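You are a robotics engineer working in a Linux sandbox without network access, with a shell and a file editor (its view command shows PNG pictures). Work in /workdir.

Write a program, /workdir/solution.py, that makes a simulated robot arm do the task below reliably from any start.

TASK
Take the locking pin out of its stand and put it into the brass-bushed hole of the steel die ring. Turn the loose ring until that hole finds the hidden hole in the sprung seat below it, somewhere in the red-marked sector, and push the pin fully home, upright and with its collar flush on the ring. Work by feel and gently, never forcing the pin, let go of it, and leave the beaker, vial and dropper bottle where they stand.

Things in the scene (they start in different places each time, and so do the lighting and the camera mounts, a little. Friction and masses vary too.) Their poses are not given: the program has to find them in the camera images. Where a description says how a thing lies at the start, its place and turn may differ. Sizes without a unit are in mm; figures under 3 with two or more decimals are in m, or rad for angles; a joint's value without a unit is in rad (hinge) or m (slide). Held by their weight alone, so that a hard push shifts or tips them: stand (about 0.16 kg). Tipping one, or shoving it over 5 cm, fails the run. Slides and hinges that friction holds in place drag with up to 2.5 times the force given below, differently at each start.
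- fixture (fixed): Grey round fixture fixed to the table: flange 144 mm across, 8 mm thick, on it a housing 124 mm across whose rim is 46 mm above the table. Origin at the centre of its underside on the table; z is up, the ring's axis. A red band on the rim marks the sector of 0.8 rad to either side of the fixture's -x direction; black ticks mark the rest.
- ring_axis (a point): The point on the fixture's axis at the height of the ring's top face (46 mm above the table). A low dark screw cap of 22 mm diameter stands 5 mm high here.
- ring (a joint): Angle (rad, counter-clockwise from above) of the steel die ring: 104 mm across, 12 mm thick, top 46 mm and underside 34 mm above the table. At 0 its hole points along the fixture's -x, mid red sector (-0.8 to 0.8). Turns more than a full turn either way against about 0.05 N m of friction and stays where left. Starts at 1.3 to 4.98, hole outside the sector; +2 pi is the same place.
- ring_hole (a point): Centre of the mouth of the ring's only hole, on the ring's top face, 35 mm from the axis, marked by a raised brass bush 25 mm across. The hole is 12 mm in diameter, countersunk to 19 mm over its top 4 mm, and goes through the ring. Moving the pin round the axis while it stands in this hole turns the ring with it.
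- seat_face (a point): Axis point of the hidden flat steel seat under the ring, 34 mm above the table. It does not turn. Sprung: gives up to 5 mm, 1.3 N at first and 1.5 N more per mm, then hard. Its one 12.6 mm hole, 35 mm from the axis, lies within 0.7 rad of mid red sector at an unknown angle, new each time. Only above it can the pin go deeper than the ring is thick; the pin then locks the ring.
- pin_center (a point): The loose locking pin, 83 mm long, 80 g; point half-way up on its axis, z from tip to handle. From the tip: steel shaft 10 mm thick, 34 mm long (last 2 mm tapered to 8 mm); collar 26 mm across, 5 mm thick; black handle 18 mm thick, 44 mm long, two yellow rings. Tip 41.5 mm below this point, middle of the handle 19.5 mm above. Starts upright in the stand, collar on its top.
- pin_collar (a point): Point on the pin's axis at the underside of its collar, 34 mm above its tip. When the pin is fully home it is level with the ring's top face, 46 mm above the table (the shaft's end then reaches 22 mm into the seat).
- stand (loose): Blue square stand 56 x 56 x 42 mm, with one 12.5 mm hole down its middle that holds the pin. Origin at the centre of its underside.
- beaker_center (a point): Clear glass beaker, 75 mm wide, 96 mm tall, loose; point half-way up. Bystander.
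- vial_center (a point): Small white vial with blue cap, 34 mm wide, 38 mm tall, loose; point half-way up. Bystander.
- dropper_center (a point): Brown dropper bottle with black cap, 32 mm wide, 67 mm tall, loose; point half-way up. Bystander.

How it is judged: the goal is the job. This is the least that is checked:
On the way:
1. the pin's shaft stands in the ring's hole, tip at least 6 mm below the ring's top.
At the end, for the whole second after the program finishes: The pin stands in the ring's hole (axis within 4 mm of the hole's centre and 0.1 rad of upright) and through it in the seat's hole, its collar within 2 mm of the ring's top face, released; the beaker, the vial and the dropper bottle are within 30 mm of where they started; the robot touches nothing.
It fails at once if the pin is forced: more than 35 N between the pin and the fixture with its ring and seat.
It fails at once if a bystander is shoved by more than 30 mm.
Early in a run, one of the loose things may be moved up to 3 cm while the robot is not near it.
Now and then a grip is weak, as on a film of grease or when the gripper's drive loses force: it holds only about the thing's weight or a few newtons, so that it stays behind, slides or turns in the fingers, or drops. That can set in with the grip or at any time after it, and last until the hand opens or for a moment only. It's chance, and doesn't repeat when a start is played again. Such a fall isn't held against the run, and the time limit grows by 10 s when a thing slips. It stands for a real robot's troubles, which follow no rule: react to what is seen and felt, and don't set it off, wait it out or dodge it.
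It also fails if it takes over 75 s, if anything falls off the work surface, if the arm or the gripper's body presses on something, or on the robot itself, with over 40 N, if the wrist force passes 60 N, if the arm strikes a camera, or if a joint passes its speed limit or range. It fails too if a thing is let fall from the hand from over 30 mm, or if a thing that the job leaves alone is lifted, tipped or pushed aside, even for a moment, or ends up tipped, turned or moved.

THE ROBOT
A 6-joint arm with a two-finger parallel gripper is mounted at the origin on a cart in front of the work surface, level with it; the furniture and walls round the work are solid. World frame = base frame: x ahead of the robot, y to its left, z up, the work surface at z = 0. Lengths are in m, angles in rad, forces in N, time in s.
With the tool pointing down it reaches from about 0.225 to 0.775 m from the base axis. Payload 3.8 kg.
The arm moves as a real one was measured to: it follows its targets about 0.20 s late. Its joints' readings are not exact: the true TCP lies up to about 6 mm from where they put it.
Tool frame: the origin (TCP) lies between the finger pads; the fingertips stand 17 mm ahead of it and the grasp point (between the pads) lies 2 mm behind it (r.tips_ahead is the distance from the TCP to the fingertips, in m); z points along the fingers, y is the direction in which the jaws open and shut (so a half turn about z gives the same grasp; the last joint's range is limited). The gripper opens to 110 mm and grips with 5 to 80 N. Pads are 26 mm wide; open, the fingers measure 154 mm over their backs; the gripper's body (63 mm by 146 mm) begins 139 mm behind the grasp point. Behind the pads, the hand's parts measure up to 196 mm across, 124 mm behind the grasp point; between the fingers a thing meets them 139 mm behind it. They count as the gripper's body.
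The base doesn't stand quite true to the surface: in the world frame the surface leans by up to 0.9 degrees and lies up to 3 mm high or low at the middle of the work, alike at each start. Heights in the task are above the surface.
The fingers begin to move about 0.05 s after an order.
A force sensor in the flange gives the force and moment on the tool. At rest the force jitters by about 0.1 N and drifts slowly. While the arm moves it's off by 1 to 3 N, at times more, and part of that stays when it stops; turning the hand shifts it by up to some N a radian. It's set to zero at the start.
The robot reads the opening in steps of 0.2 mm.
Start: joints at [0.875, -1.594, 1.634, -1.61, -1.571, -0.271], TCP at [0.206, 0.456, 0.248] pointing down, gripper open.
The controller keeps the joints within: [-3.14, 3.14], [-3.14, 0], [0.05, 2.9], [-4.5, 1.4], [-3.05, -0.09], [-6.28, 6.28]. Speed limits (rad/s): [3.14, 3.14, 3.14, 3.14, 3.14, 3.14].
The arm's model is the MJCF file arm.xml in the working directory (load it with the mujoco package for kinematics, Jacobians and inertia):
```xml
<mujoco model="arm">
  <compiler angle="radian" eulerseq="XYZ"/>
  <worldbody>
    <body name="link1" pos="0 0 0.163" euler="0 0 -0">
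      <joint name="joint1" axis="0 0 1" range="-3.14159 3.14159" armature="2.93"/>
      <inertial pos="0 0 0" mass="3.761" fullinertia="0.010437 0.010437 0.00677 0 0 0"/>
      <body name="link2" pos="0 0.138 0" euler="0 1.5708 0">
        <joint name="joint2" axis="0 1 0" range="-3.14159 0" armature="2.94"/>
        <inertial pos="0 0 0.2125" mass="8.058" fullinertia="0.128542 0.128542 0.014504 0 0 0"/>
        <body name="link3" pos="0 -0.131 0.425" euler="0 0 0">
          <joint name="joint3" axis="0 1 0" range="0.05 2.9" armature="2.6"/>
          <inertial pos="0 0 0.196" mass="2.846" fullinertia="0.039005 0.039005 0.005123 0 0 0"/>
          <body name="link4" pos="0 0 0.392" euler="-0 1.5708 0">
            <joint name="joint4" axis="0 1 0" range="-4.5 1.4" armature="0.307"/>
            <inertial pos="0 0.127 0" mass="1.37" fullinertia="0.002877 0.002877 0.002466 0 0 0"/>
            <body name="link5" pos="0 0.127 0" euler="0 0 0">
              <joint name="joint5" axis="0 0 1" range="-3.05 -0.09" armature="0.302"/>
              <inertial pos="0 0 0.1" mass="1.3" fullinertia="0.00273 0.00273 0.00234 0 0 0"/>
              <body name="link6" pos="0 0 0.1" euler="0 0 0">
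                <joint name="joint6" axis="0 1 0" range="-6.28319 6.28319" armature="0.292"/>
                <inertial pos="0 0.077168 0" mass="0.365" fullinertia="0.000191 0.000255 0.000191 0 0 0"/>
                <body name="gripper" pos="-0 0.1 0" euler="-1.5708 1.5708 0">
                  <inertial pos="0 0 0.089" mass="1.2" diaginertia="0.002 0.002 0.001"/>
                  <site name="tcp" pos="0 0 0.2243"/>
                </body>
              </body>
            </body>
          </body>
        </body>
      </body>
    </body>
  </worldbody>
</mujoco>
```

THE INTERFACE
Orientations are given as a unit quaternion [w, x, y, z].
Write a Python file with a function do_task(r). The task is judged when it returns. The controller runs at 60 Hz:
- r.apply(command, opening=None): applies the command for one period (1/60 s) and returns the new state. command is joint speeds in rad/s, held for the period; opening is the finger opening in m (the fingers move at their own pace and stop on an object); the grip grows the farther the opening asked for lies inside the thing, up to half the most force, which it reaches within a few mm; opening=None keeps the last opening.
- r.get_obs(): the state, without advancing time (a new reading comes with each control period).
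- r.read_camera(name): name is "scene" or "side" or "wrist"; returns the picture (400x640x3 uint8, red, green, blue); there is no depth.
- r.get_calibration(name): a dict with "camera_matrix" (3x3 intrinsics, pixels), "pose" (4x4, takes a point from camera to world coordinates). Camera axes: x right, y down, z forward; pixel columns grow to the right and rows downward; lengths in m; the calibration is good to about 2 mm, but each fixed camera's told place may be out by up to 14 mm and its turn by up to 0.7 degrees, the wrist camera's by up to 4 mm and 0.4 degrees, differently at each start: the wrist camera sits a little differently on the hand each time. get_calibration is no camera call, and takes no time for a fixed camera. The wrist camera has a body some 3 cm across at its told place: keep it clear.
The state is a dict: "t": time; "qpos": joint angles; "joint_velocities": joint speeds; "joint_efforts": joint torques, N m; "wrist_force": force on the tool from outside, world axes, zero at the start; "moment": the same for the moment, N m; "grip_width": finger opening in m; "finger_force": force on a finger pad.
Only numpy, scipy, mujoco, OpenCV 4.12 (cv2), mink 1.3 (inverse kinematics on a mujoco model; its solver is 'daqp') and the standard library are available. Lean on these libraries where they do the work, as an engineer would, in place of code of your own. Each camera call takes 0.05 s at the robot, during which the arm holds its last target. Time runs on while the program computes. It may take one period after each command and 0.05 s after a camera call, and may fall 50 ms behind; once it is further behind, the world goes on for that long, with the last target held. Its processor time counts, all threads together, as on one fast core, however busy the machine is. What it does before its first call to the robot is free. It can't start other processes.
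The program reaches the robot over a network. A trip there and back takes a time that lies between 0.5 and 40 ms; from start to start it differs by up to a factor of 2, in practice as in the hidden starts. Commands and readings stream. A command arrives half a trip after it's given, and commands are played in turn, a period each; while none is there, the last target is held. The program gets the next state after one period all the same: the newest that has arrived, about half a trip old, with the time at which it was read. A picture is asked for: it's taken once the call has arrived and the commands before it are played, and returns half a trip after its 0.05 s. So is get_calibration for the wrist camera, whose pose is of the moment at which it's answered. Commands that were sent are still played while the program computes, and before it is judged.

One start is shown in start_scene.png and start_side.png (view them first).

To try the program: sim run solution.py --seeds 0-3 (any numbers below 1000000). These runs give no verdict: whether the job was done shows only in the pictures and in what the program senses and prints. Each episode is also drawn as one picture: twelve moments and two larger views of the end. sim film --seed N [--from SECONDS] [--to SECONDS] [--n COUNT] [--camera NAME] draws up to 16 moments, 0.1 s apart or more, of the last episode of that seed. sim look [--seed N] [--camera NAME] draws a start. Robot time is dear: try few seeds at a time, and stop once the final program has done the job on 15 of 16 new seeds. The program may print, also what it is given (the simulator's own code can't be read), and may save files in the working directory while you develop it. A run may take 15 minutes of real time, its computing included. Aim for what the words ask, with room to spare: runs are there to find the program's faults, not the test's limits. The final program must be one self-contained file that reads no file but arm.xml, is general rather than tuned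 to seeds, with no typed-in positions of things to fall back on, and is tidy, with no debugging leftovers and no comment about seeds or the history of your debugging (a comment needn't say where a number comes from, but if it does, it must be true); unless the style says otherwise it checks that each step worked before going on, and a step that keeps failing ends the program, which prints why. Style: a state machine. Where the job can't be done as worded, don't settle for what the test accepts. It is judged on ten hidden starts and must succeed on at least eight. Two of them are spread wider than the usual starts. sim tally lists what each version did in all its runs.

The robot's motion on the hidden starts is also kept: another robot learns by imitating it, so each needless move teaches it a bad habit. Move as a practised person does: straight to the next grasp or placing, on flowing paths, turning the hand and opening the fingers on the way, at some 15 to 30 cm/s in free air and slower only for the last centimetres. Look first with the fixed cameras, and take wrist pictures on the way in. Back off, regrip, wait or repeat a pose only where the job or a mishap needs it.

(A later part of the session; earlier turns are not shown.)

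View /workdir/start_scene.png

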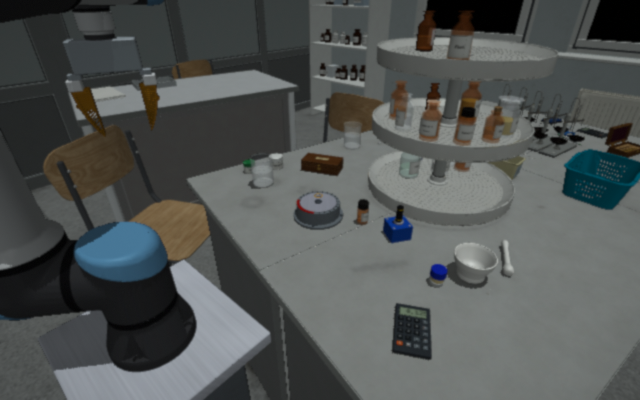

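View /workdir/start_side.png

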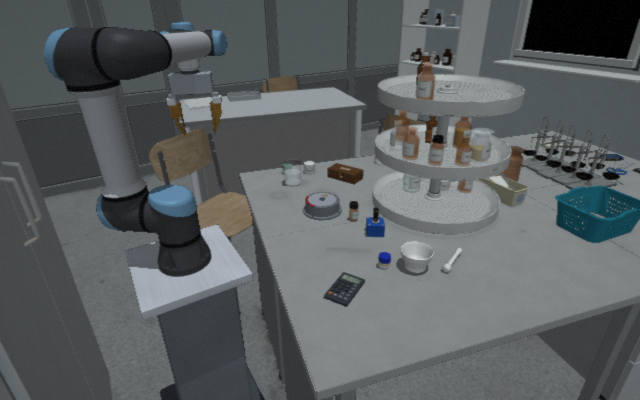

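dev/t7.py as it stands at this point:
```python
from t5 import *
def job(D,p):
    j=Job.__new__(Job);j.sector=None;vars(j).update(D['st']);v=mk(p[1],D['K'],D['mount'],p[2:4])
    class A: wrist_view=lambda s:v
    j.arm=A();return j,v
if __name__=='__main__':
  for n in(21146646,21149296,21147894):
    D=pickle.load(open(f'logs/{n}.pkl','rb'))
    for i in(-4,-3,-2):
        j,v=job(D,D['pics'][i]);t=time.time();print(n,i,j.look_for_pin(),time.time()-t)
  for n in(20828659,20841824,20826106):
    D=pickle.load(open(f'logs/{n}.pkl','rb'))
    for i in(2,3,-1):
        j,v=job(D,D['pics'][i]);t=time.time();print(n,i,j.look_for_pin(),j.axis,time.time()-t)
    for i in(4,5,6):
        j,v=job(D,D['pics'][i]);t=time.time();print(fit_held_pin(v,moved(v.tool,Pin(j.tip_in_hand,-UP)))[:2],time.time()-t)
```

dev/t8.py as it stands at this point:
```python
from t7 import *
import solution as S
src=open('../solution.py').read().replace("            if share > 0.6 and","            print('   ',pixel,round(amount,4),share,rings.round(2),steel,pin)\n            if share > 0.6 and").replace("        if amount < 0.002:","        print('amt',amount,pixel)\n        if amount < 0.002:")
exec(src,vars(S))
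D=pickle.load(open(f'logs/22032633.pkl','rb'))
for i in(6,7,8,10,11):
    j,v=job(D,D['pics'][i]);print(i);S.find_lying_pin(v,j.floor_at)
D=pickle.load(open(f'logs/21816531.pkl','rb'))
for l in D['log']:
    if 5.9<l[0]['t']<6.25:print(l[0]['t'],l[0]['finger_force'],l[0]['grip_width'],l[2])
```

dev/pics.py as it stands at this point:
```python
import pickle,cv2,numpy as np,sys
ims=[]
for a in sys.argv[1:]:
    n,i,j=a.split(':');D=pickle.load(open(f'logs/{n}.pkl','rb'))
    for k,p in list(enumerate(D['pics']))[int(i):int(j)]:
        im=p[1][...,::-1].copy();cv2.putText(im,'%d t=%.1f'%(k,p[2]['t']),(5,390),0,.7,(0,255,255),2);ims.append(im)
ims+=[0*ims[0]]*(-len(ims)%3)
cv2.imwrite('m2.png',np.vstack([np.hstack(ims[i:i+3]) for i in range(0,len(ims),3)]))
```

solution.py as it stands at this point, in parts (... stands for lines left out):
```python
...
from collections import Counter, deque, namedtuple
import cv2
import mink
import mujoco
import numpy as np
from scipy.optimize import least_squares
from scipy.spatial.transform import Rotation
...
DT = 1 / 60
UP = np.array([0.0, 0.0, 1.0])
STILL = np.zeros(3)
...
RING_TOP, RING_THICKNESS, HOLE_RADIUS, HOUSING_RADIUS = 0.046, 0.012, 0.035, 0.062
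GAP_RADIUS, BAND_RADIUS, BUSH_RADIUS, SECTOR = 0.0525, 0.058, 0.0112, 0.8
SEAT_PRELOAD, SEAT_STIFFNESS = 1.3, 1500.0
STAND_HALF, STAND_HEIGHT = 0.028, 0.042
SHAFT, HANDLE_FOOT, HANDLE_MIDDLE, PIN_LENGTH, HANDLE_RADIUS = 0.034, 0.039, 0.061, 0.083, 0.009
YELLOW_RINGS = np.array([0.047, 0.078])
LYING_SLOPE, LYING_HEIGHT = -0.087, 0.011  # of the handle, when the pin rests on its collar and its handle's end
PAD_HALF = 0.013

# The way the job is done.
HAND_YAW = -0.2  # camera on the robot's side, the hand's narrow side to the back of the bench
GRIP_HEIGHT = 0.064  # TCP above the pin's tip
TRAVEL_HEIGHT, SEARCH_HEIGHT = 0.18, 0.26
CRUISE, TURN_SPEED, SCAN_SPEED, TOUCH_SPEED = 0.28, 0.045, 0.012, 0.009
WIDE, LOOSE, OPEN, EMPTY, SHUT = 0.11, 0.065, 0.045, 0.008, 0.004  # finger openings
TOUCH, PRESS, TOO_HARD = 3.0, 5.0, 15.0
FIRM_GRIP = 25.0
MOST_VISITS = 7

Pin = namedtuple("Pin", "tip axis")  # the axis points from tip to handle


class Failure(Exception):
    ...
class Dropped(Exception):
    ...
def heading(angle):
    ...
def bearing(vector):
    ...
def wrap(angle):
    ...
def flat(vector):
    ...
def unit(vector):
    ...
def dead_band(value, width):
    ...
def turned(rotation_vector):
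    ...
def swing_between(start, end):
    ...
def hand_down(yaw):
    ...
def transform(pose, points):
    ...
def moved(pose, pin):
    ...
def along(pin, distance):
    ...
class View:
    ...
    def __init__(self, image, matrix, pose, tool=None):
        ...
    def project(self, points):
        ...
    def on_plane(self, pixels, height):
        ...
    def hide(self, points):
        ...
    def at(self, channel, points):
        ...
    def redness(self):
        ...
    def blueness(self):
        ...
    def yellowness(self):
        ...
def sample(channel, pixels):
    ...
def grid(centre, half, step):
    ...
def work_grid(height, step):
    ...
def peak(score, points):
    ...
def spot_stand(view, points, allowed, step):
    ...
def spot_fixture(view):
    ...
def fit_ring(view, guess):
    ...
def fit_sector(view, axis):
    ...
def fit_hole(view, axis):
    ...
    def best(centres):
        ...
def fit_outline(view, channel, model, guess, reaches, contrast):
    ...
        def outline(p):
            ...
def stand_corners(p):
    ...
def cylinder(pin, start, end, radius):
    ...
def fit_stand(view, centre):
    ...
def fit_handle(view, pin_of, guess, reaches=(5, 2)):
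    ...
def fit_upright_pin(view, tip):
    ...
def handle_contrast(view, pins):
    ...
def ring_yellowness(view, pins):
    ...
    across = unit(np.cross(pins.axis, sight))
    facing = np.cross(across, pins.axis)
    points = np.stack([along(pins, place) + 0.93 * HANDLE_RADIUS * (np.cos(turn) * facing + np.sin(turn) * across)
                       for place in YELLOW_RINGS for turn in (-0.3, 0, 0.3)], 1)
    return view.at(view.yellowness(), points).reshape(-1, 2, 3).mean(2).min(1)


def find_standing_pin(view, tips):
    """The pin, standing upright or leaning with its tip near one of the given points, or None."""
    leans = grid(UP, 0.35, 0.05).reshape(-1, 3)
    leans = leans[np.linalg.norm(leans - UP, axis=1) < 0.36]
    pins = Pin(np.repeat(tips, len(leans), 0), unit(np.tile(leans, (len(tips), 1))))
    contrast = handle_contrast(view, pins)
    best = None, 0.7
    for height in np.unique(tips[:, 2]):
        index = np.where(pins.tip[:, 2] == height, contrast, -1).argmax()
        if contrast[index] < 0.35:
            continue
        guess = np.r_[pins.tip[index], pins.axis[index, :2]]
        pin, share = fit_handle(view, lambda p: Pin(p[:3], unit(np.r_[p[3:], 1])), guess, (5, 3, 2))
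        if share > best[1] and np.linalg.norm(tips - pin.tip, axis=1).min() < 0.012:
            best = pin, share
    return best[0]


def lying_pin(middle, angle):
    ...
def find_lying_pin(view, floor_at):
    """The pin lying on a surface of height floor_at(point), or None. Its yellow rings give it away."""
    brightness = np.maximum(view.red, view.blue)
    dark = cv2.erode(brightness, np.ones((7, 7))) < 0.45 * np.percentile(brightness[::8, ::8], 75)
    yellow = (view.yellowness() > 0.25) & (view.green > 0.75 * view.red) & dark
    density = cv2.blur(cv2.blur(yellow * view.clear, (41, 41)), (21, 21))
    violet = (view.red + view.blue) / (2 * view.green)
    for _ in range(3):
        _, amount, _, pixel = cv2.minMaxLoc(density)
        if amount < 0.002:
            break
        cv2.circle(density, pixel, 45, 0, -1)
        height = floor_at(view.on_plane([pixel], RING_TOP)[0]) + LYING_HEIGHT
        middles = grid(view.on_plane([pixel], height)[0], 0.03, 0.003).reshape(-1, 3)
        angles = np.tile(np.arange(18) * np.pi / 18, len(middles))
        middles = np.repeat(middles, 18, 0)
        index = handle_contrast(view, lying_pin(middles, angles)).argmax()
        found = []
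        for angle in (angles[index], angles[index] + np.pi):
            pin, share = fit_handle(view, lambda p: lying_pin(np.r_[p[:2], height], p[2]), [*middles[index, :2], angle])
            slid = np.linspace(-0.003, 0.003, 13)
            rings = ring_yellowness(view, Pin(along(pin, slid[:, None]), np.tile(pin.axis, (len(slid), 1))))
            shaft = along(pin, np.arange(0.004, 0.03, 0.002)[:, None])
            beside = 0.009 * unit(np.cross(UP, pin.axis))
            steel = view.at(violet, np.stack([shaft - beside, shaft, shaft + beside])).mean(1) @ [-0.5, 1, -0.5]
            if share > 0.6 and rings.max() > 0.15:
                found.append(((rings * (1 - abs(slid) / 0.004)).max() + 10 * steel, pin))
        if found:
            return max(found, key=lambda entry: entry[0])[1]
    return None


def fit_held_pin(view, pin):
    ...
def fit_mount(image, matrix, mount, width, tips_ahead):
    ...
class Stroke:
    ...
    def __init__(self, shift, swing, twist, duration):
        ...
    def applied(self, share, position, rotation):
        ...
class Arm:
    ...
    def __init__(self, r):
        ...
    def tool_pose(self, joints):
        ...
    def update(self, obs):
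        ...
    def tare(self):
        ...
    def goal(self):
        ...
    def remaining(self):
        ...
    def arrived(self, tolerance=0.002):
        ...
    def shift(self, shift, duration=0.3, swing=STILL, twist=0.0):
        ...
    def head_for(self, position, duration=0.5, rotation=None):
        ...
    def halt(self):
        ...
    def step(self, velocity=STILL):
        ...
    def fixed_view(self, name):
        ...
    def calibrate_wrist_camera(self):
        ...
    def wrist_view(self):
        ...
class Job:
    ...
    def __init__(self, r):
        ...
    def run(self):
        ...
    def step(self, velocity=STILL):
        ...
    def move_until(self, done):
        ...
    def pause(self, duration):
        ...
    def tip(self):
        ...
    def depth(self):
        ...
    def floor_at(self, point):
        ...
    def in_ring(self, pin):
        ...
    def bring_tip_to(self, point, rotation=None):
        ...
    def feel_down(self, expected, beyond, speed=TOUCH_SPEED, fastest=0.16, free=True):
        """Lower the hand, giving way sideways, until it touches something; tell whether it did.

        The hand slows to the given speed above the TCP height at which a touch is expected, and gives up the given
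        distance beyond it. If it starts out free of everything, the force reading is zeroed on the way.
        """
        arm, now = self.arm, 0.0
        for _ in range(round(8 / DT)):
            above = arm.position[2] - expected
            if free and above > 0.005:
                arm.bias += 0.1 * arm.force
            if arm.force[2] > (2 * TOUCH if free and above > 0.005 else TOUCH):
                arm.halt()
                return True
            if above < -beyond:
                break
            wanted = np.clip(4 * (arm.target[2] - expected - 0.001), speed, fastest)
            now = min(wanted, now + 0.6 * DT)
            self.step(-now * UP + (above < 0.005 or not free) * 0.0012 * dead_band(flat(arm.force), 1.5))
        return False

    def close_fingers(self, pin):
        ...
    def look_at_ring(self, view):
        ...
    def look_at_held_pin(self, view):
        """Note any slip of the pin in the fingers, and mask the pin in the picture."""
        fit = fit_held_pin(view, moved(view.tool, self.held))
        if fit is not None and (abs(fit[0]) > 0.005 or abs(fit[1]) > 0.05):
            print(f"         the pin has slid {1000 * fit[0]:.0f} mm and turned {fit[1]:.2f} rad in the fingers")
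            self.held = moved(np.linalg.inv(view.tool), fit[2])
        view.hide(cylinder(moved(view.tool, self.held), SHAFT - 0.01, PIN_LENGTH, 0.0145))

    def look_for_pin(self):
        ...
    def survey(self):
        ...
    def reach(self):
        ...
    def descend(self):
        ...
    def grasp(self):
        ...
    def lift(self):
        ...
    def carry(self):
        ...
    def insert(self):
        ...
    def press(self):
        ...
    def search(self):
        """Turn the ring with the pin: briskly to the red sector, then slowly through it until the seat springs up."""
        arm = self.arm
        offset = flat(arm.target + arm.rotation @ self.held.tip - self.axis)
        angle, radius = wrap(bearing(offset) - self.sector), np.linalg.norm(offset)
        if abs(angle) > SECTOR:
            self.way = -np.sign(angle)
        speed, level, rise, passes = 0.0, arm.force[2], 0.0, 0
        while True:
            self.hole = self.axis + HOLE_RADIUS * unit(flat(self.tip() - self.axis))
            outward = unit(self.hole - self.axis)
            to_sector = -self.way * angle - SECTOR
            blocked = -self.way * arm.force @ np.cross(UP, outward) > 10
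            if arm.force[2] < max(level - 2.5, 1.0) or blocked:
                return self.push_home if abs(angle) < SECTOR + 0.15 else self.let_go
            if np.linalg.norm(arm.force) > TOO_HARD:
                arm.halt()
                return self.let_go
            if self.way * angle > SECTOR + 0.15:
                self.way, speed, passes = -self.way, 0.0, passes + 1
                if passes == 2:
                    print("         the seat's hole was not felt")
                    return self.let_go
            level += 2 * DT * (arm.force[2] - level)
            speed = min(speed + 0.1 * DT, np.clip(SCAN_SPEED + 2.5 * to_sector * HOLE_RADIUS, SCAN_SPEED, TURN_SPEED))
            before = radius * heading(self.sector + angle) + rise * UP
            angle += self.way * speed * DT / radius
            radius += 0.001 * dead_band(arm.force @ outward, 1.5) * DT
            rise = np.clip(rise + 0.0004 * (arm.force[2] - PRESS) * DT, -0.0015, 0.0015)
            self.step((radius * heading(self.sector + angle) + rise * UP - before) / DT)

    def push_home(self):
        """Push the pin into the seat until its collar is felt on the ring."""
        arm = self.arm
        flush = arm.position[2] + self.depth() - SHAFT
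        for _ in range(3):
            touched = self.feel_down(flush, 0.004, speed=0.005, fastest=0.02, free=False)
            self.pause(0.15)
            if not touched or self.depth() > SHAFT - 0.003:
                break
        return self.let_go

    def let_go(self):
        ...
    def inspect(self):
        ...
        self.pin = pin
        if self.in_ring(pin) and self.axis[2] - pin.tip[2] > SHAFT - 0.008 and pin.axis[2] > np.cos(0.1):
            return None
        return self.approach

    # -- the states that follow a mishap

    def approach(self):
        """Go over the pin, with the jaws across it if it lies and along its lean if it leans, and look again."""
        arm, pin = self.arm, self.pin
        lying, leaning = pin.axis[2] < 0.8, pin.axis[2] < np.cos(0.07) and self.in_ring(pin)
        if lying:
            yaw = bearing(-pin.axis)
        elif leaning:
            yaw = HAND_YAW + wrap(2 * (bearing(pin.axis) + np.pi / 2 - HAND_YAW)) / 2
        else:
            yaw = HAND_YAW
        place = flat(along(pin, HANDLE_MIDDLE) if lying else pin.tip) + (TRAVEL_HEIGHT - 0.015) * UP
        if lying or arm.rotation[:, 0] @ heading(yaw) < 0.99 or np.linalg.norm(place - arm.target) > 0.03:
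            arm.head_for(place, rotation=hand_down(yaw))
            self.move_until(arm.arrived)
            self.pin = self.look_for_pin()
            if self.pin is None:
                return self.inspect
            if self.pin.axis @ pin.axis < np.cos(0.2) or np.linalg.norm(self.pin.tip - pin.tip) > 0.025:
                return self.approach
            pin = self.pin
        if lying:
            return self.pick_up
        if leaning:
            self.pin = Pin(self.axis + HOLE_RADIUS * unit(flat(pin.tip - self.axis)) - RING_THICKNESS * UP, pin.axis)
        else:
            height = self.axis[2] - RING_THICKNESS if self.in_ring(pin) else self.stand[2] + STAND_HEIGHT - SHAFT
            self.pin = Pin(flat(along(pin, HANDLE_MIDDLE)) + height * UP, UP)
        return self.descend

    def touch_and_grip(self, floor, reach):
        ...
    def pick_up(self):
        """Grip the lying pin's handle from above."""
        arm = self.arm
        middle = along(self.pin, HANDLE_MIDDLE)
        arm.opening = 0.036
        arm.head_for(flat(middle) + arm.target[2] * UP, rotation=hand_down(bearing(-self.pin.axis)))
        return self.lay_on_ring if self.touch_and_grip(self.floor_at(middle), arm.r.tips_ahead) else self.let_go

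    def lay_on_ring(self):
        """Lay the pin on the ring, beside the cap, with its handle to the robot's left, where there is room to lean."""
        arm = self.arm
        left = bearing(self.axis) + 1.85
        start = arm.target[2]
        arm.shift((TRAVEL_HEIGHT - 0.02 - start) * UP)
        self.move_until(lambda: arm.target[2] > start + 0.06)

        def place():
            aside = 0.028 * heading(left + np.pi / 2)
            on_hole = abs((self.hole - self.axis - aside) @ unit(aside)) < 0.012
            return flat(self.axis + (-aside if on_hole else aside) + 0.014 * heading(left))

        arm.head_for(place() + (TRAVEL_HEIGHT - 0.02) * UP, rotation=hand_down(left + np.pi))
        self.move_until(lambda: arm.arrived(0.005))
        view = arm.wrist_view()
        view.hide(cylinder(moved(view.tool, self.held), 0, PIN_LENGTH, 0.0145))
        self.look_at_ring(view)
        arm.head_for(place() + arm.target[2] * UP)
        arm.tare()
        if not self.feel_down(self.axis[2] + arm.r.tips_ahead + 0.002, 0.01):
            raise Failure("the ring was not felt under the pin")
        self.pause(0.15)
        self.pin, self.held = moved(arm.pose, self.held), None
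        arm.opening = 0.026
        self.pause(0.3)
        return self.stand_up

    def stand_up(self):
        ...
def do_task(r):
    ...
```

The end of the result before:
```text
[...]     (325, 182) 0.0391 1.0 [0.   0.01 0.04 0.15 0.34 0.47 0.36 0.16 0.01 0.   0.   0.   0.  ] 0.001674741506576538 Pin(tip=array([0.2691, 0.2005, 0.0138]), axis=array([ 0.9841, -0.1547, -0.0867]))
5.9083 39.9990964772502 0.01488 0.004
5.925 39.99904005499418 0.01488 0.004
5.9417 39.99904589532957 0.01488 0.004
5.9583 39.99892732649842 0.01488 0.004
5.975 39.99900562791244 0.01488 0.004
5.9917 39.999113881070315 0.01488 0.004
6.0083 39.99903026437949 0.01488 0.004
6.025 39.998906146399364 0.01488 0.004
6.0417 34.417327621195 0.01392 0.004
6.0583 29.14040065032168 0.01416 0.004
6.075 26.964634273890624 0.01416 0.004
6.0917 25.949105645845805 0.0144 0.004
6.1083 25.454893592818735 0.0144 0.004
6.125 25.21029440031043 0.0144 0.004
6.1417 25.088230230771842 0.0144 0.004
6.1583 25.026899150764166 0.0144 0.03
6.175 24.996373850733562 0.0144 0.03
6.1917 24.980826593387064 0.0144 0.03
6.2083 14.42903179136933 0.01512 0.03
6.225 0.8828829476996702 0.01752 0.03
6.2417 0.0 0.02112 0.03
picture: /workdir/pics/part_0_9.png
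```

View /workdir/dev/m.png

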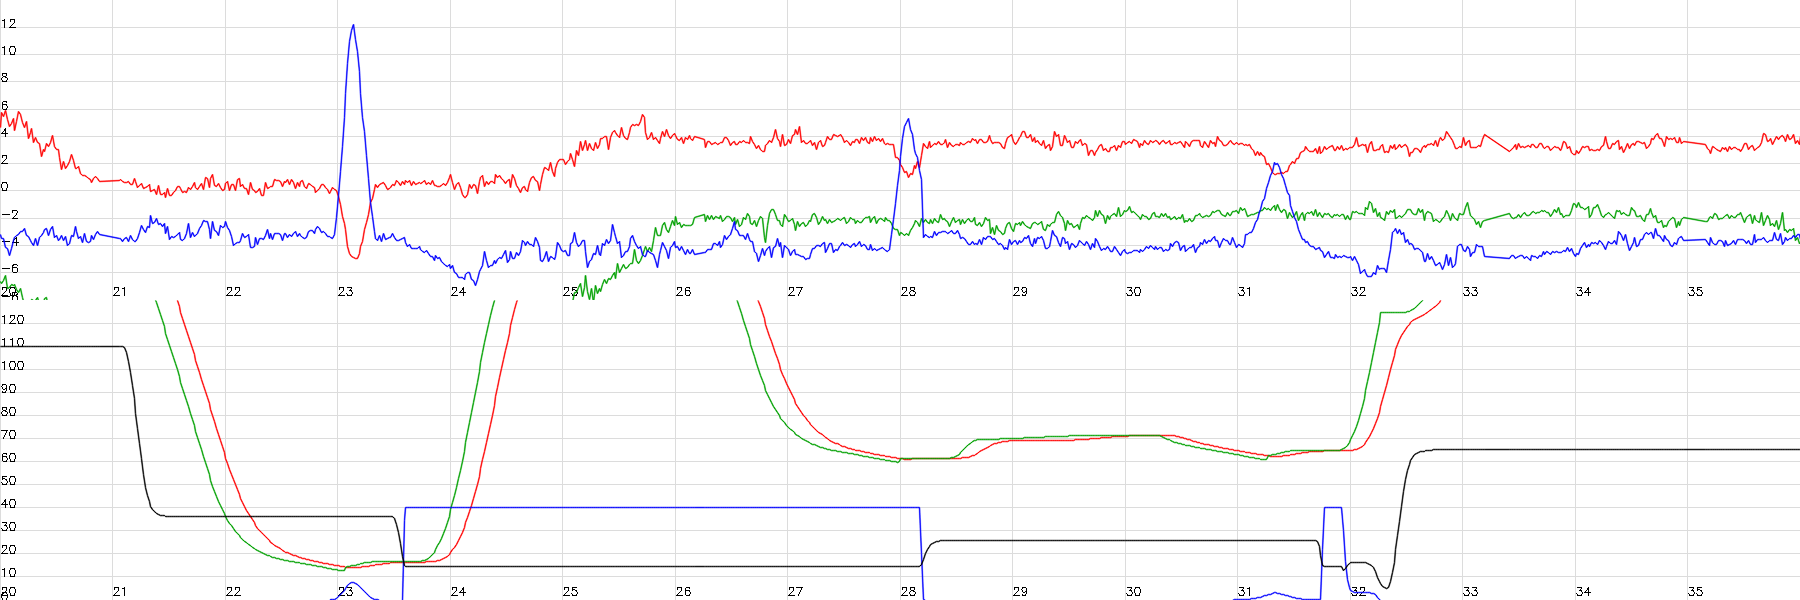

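```bash
cd /workdir; python - <<'E'
s=open('solution.py').read()
def rep(a,b):
    global s
    assert s.count(a)==1,a
    s=s.replace(a,b)
rep('''def find_standing_pin(''','''def rings_along(view, pin, slides):
    """ring_yellowness for one pin slid along its axis by each of the given distances."""
    return ring_yellowness(view, Pin(along(pin, slides[:, None]), np.tile(pin.axis, (len(slides), 1))))


def find_standing_pin(''')
rep('''            slid = np.linspace(-0.003, 0.003, 13)
            rings = ring_yellowness(view, Pin(along(pin, slid[:, None]), np.tile(pin.axis, (len(slid), 1))))
''','''            slides = np.linspace(-0.003, 0.003, 13)
            rings = rings_along(view, pin, slides)
''')
rep("abs(slid) /","abs(slides) /")
rep('''    yellow = (view.yellowness() > 0.25) & (view.green > 0.75 * view.red) & dark
''','''    lines = cv2.morphologyEx(view.yellowness(), cv2.MORPH_TOPHAT, np.ones((5, 5)))
    yellow = (lines > 0.25) & (view.green > 0.75 * view.red) & dark
''')
rep("    for _ in range(3):\n        _, amount","    for _ in range(5):\n        _, amount")
# camera on the underside of the leaning hand
rep("yaw = bearing(-pin.axis)","yaw = bearing(pin.axis)")
rep("hand_down(bearing(-self.pin.axis))","hand_down(bearing(self.pin.axis))")
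rep("hand_down(left + np.pi)","hand_down(left)")
rep("FIRM_GRIP = 25.0","FIRM_GRIP = 30.0")
rep("0.28, 0.045, 0.012, 0.009","0.28, 0.04, 0.012, 0.009")
rep("np.clip(4 * (arm.target[2]","np.clip(5 * (arm.target[2]")
a=s.index("        speed, level, rise, passes =");b=s.index("            before = radius * heading")
s=s[:a]+'''        speed, rise, passes, looked = 0.0, 0.0, 0, arm.time
        load, drag, usual_drag = arm.force[2], 0.0, 0.0
        while True:
            outward = unit(flat(self.tip() - self.axis))
            self.hole = self.axis + HOLE_RADIUS * outward
            resistance = -self.way * arm.force @ np.cross(UP, outward)
            if arm.obs["finger_force"] < FIRM_GRIP or np.linalg.norm(arm.force) > TOO_HARD:
                return self.ease_off
            if arm.force[2] < max(load - 2.5, 1.0) or resistance > 10:
                return self.push_home if abs(angle) < SECTOR + 0.15 else self.ease_off
            if (resistance < 0.65 * usual_drag - 0.3 or arm.force[2] < 0.6 * PRESS) and arm.time > looked + 0.12:
                if self.look_at_held_pin(arm.wrist_view()):
                    return self.ease_off
                looked, usual_drag = arm.time, 0.9 * usual_drag
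            if self.way * angle > SECTOR + 0.15:
                self.way, speed, drag, usual_drag, passes = -self.way, 0.0, 0.0, 0.0, passes + 1
                if passes == 2:
                    print("         the seat's hole was not felt")
                    return self.ease_off
            load += 2 * DT * (arm.force[2] - load)
            drag += 6 * DT * (resistance - drag)
            usual_drag = max(usual_drag, drag)
            to_sector = (-self.way * angle - SECTOR) * HOLE_RADIUS
            speed = min(speed + 0.1 * DT, np.clip(SCAN_SPEED + 2.5 * to_sector, SCAN_SPEED, TURN_SPEED))
'''+s[b:]
rep('''        """Note any slip of the pin in the fingers, and mask the pin in the picture."""
        fit = fit_held_pin(view, moved(view.tool, self.held))
        if fit is not None and (abs(fit[0]) > 0.005 or abs(fit[1]) > 0.05):
''','''        """Tell whether the pin has slipped in the fingers, note where it is, and mask it in the picture."""
        fit = fit_held_pin(view, moved(view.tool, self.held))
        slipped = fit is not None and (abs(fit[0]) > 0.007 or abs(fit[1]) > 0.05)
        if slipped:
''')
rep('''SHAFT - 0.01, PIN_LENGTH, 0.0145))
''','''SHAFT - 0.01, PIN_LENGTH, 0.0145))
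        return slipped
''')
rep('''    def approach(self):
''','''    def ease_off(self):
        """Stop turning and bring the hand back over the pin's tip, so that the pin will stay in the ring when let go."""
        arm = self.arm
        arm.halt()
        self.pause(0.25)
        self.look_at_held_pin(arm.wrist_view())
        pin = moved(arm.pose, self.held)
        arm.shift(-GRIP_HEIGHT * flat(pin.axis), 0.5)
        most = max(np.linalg.norm(flat(arm.force)) + 1, 7)
        self.move_until(lambda: arm.arrived(0.001) or np.linalg.norm(flat(arm.force)) > most)
        arm.halt()
        return self.let_go

    def approach(self):
''')
open('solution.py','w').write(s)
E
cd dev; cat > t8.py <<'E'
from t7 import *
import solution as S
src=open('../solution.py').read().replace("        if share > best[1] and","        print('   ',contrast[index],share,pin,rings_along(view,pin,np.linspace(-.006,.006,13)).round(2))\n        if share > best[1] and")
exec(src,vars(S))
for n,I in((22032633,(6,7,8,10,11)),(21680527,(2,3,-1)),(20826106,(-1,)),(20828659,(-1,))):
  D=pickle.load(open(f'logs/{n}.pkl','rb'))
  for i in I:
    j,v=job(D,D['pics'][i]);print(i,S.Job.look_for_pin(j))
E
python t8.py
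```

```text
    0.46538347 1.0 Pin(tip=array([0.4238, 0.1992, 0.0492]), axis=array([ 0.0182, -0.0343,  0.9992])) [0. 0. 0. 0. 0. 0. 0. 0. 0. 0. 0. 0. 0.]
    0.4436714 0.66 Pin(tip=array([0.4441, 0.1956, 0.052 ]), axis=array([-0.2246,  0.0092,  0.9744])) [0.08 0.08 0.08 0.09 0.09 0.1  0.11 0.11 0.12 0.13 0.13 0.14 0.15]
6 Pin(tip=array([0.267 , 0.2008, 0.0126]), axis=array([ 0.9838, -0.1569, -0.0867]))
    0.4908336 0.72 Pin(tip=array([0.448 , 0.1957, 0.0509]), axis=array([-0.1326, -0.0258,  0.9908])) [0.17 0.17 0.18 0.18 0.18 0.19 0.19 0.19 0.2  0.2  0.2  0.21 0.21]
    0.40106362 1.0 Pin(tip=array([0.4547, 0.1927, 0.0494]), axis=array([-0.2057,  0.0112,  0.9785])) [0.29 0.3  0.3  0.31 0.31 0.32 0.32 0.32 0.33 0.33 0.34 0.34 0.34]
7 Pin(tip=array([0.2689, 0.2004, 0.013 ]), axis=array([ 0.9842, -0.1541, -0.0867]))
    0.41164964 0.99 Pin(tip=array([0.4493, 0.1986, 0.0489]), axis=array([0.0284, 0.1775, 0.9837])) [0.35 0.35 0.35 0.36 0.36 0.36 0.36 0.36 0.36 0.36 0.36 0.36 0.36]
    0.38347748 0.59 Pin(tip=array([0.4551, 0.2162, 0.0494]), axis=array([-0.0428, -0.0327,  0.9985])) [0. 0. 0. 0. 0. 0. 0. 0. 0. 0. 0. 0. 0.]
8 Pin(tip=array([0.2678, 0.2005, 0.0139]), axis=array([ 0.9848, -0.1505, -0.0867]))
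    0.51404357 1.0 Pin(tip=array([0.447 , 0.1985, 0.0735]), axis=array([-0.1698, -0.009 ,  0.9854])) [0.37 0.37 0.37 0.37 0.37 0.37 0.37 0.37 0.38 0.38 0.38 0.38 0.38]
    0.46790212 0.62 Pin(tip=array([0.4586, 0.1917, 0.0834]), axis=array([-0.323 ,  0.0754,  0.9434])) [0. 0. 0. 0. 0. 0. 0. 0. 0. 0. 0. 0. 0.]
10 Pin(tip=array([0.2662, 0.1993, 0.0147]), axis=array([ 0.9848, -0.1506, -0.0867]))
    0.5026577 1.0 Pin(tip=array([0.4364, 0.1931, 0.05  ]), axis=array([ 0.0081, -0.0004,  1.    ])) [0. 0. 0. 0. 0. 0. 0. 0. 0. 0. 0. 0. 0.]
    0.3926478 1.0 Pin(tip=array([0.4546, 0.1937, 0.0498]), axis=array([-0.2082, -0.008 ,  0.9781])) [0.4  0.41 0.4  0.41 0.41 0.41 0.41 0.41 0.41 0.41 0.41 0.41 0.41]
11 Pin(tip=array([0.269 , 0.2005, 0.0131]), axis=array([ 0.9841, -0.1549, -0.0867]))
    0.6999999 1.0 Pin(tip=array([ 0.4397, -0.2185,  0.0006]), axis=array([-0.0287,  0.0089,  0.9995])) [0.06 0.14 0.24 0.41 0.5  0.39 0.29 0.2  0.12 0.07 0.05 0.02 0.  ]
2 Pin(tip=array([ 0.4397, -0.2185,  0.0006]), axis=array([-0.0287,  0.0089,  0.9995]))
    0.6999999 1.0 Pin(tip=array([ 0.4387, -0.2171,  0.0025]), axis=array([-0.0267, -0.0053,  0.9996])) [0.23 0.33 0.48 0.53 0.44 0.32 0.2  0.13 0.07 0.05 0.03 0.02 0.01]
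3 Pin(tip=array([ 0.4387, -0.2171,  0.0025]), axis=array([-0.0267, -0.0053,  0.9996]))
    0.6475027 1.0 Pin(tip=array([0.4093, 0.1724, 0.0095]), axis=array([-0.0224,  0.0059,  0.9997])) [0.21 0.35 0.5  0.51 0.45 0.36 0.26 0.17 0.11 0.06 0.04 0.03 0.04]
    0.6999999 1.0 Pin(tip=array([0.4093, 0.1724, 0.0095]), axis=array([-0.0223,  0.0058,  0.9997])) [0.21 0.36 0.51 0.51 0.45 0.36 0.26 0.17 0.11 0.06 0.04 0.03 0.04]
-1 Pin(tip=array([0.4093, 0.1724, 0.0095]), axis=array([-0.0224,  0.0059,  0.9997]))
    0.6999999 1.0 Pin(tip=array([0.4975, 0.0969, 0.0059]), axis=array([-0.0225,  0.0062,  0.9997])) [0.13 0.27 0.42 0.45 0.38 0.31 0.24 0.16 0.09 0.05 0.01 0.01 0.01]
    0.65914035 1.0 Pin(tip=array([0.4975, 0.0969, 0.0059]), axis=array([-0.0224,  0.0062,  0.9997])) [0.13 0.27 0.42 0.45 0.38 0.31 0.24 0.16 0.09 0.05 0.01 0.01 0.01]
-1 Pin(tip=array([0.4975, 0.0969, 0.0059]), axis=array([-0.0225,  0.0062,  0.9997]))
    0.65458024 1.0 Pin(tip=array([0.365 , 0.1377, 0.0083]), axis=array([-0.0195,  0.0058,  0.9998])) [0.08 0.18 0.3  0.3  0.25 0.19 0.13 0.07 0.04 0.01 0.01 0.   0.  ]
    0.6999999 1.0 Pin(tip=array([0.365 , 0.1377, 0.0083]), axis=array([-0.0196,  0.0058,  0.9998])) [0.08 0.18 0.3  0.3  0.25 0.19 0.13 0.07 0.04 0.01 0.01 0.   0.  ]
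-1 Pin(tip=array([0.365 , 0.1377, 0.0083]), axis=array([-0.0195,  0.0058,  0.9998]))
```

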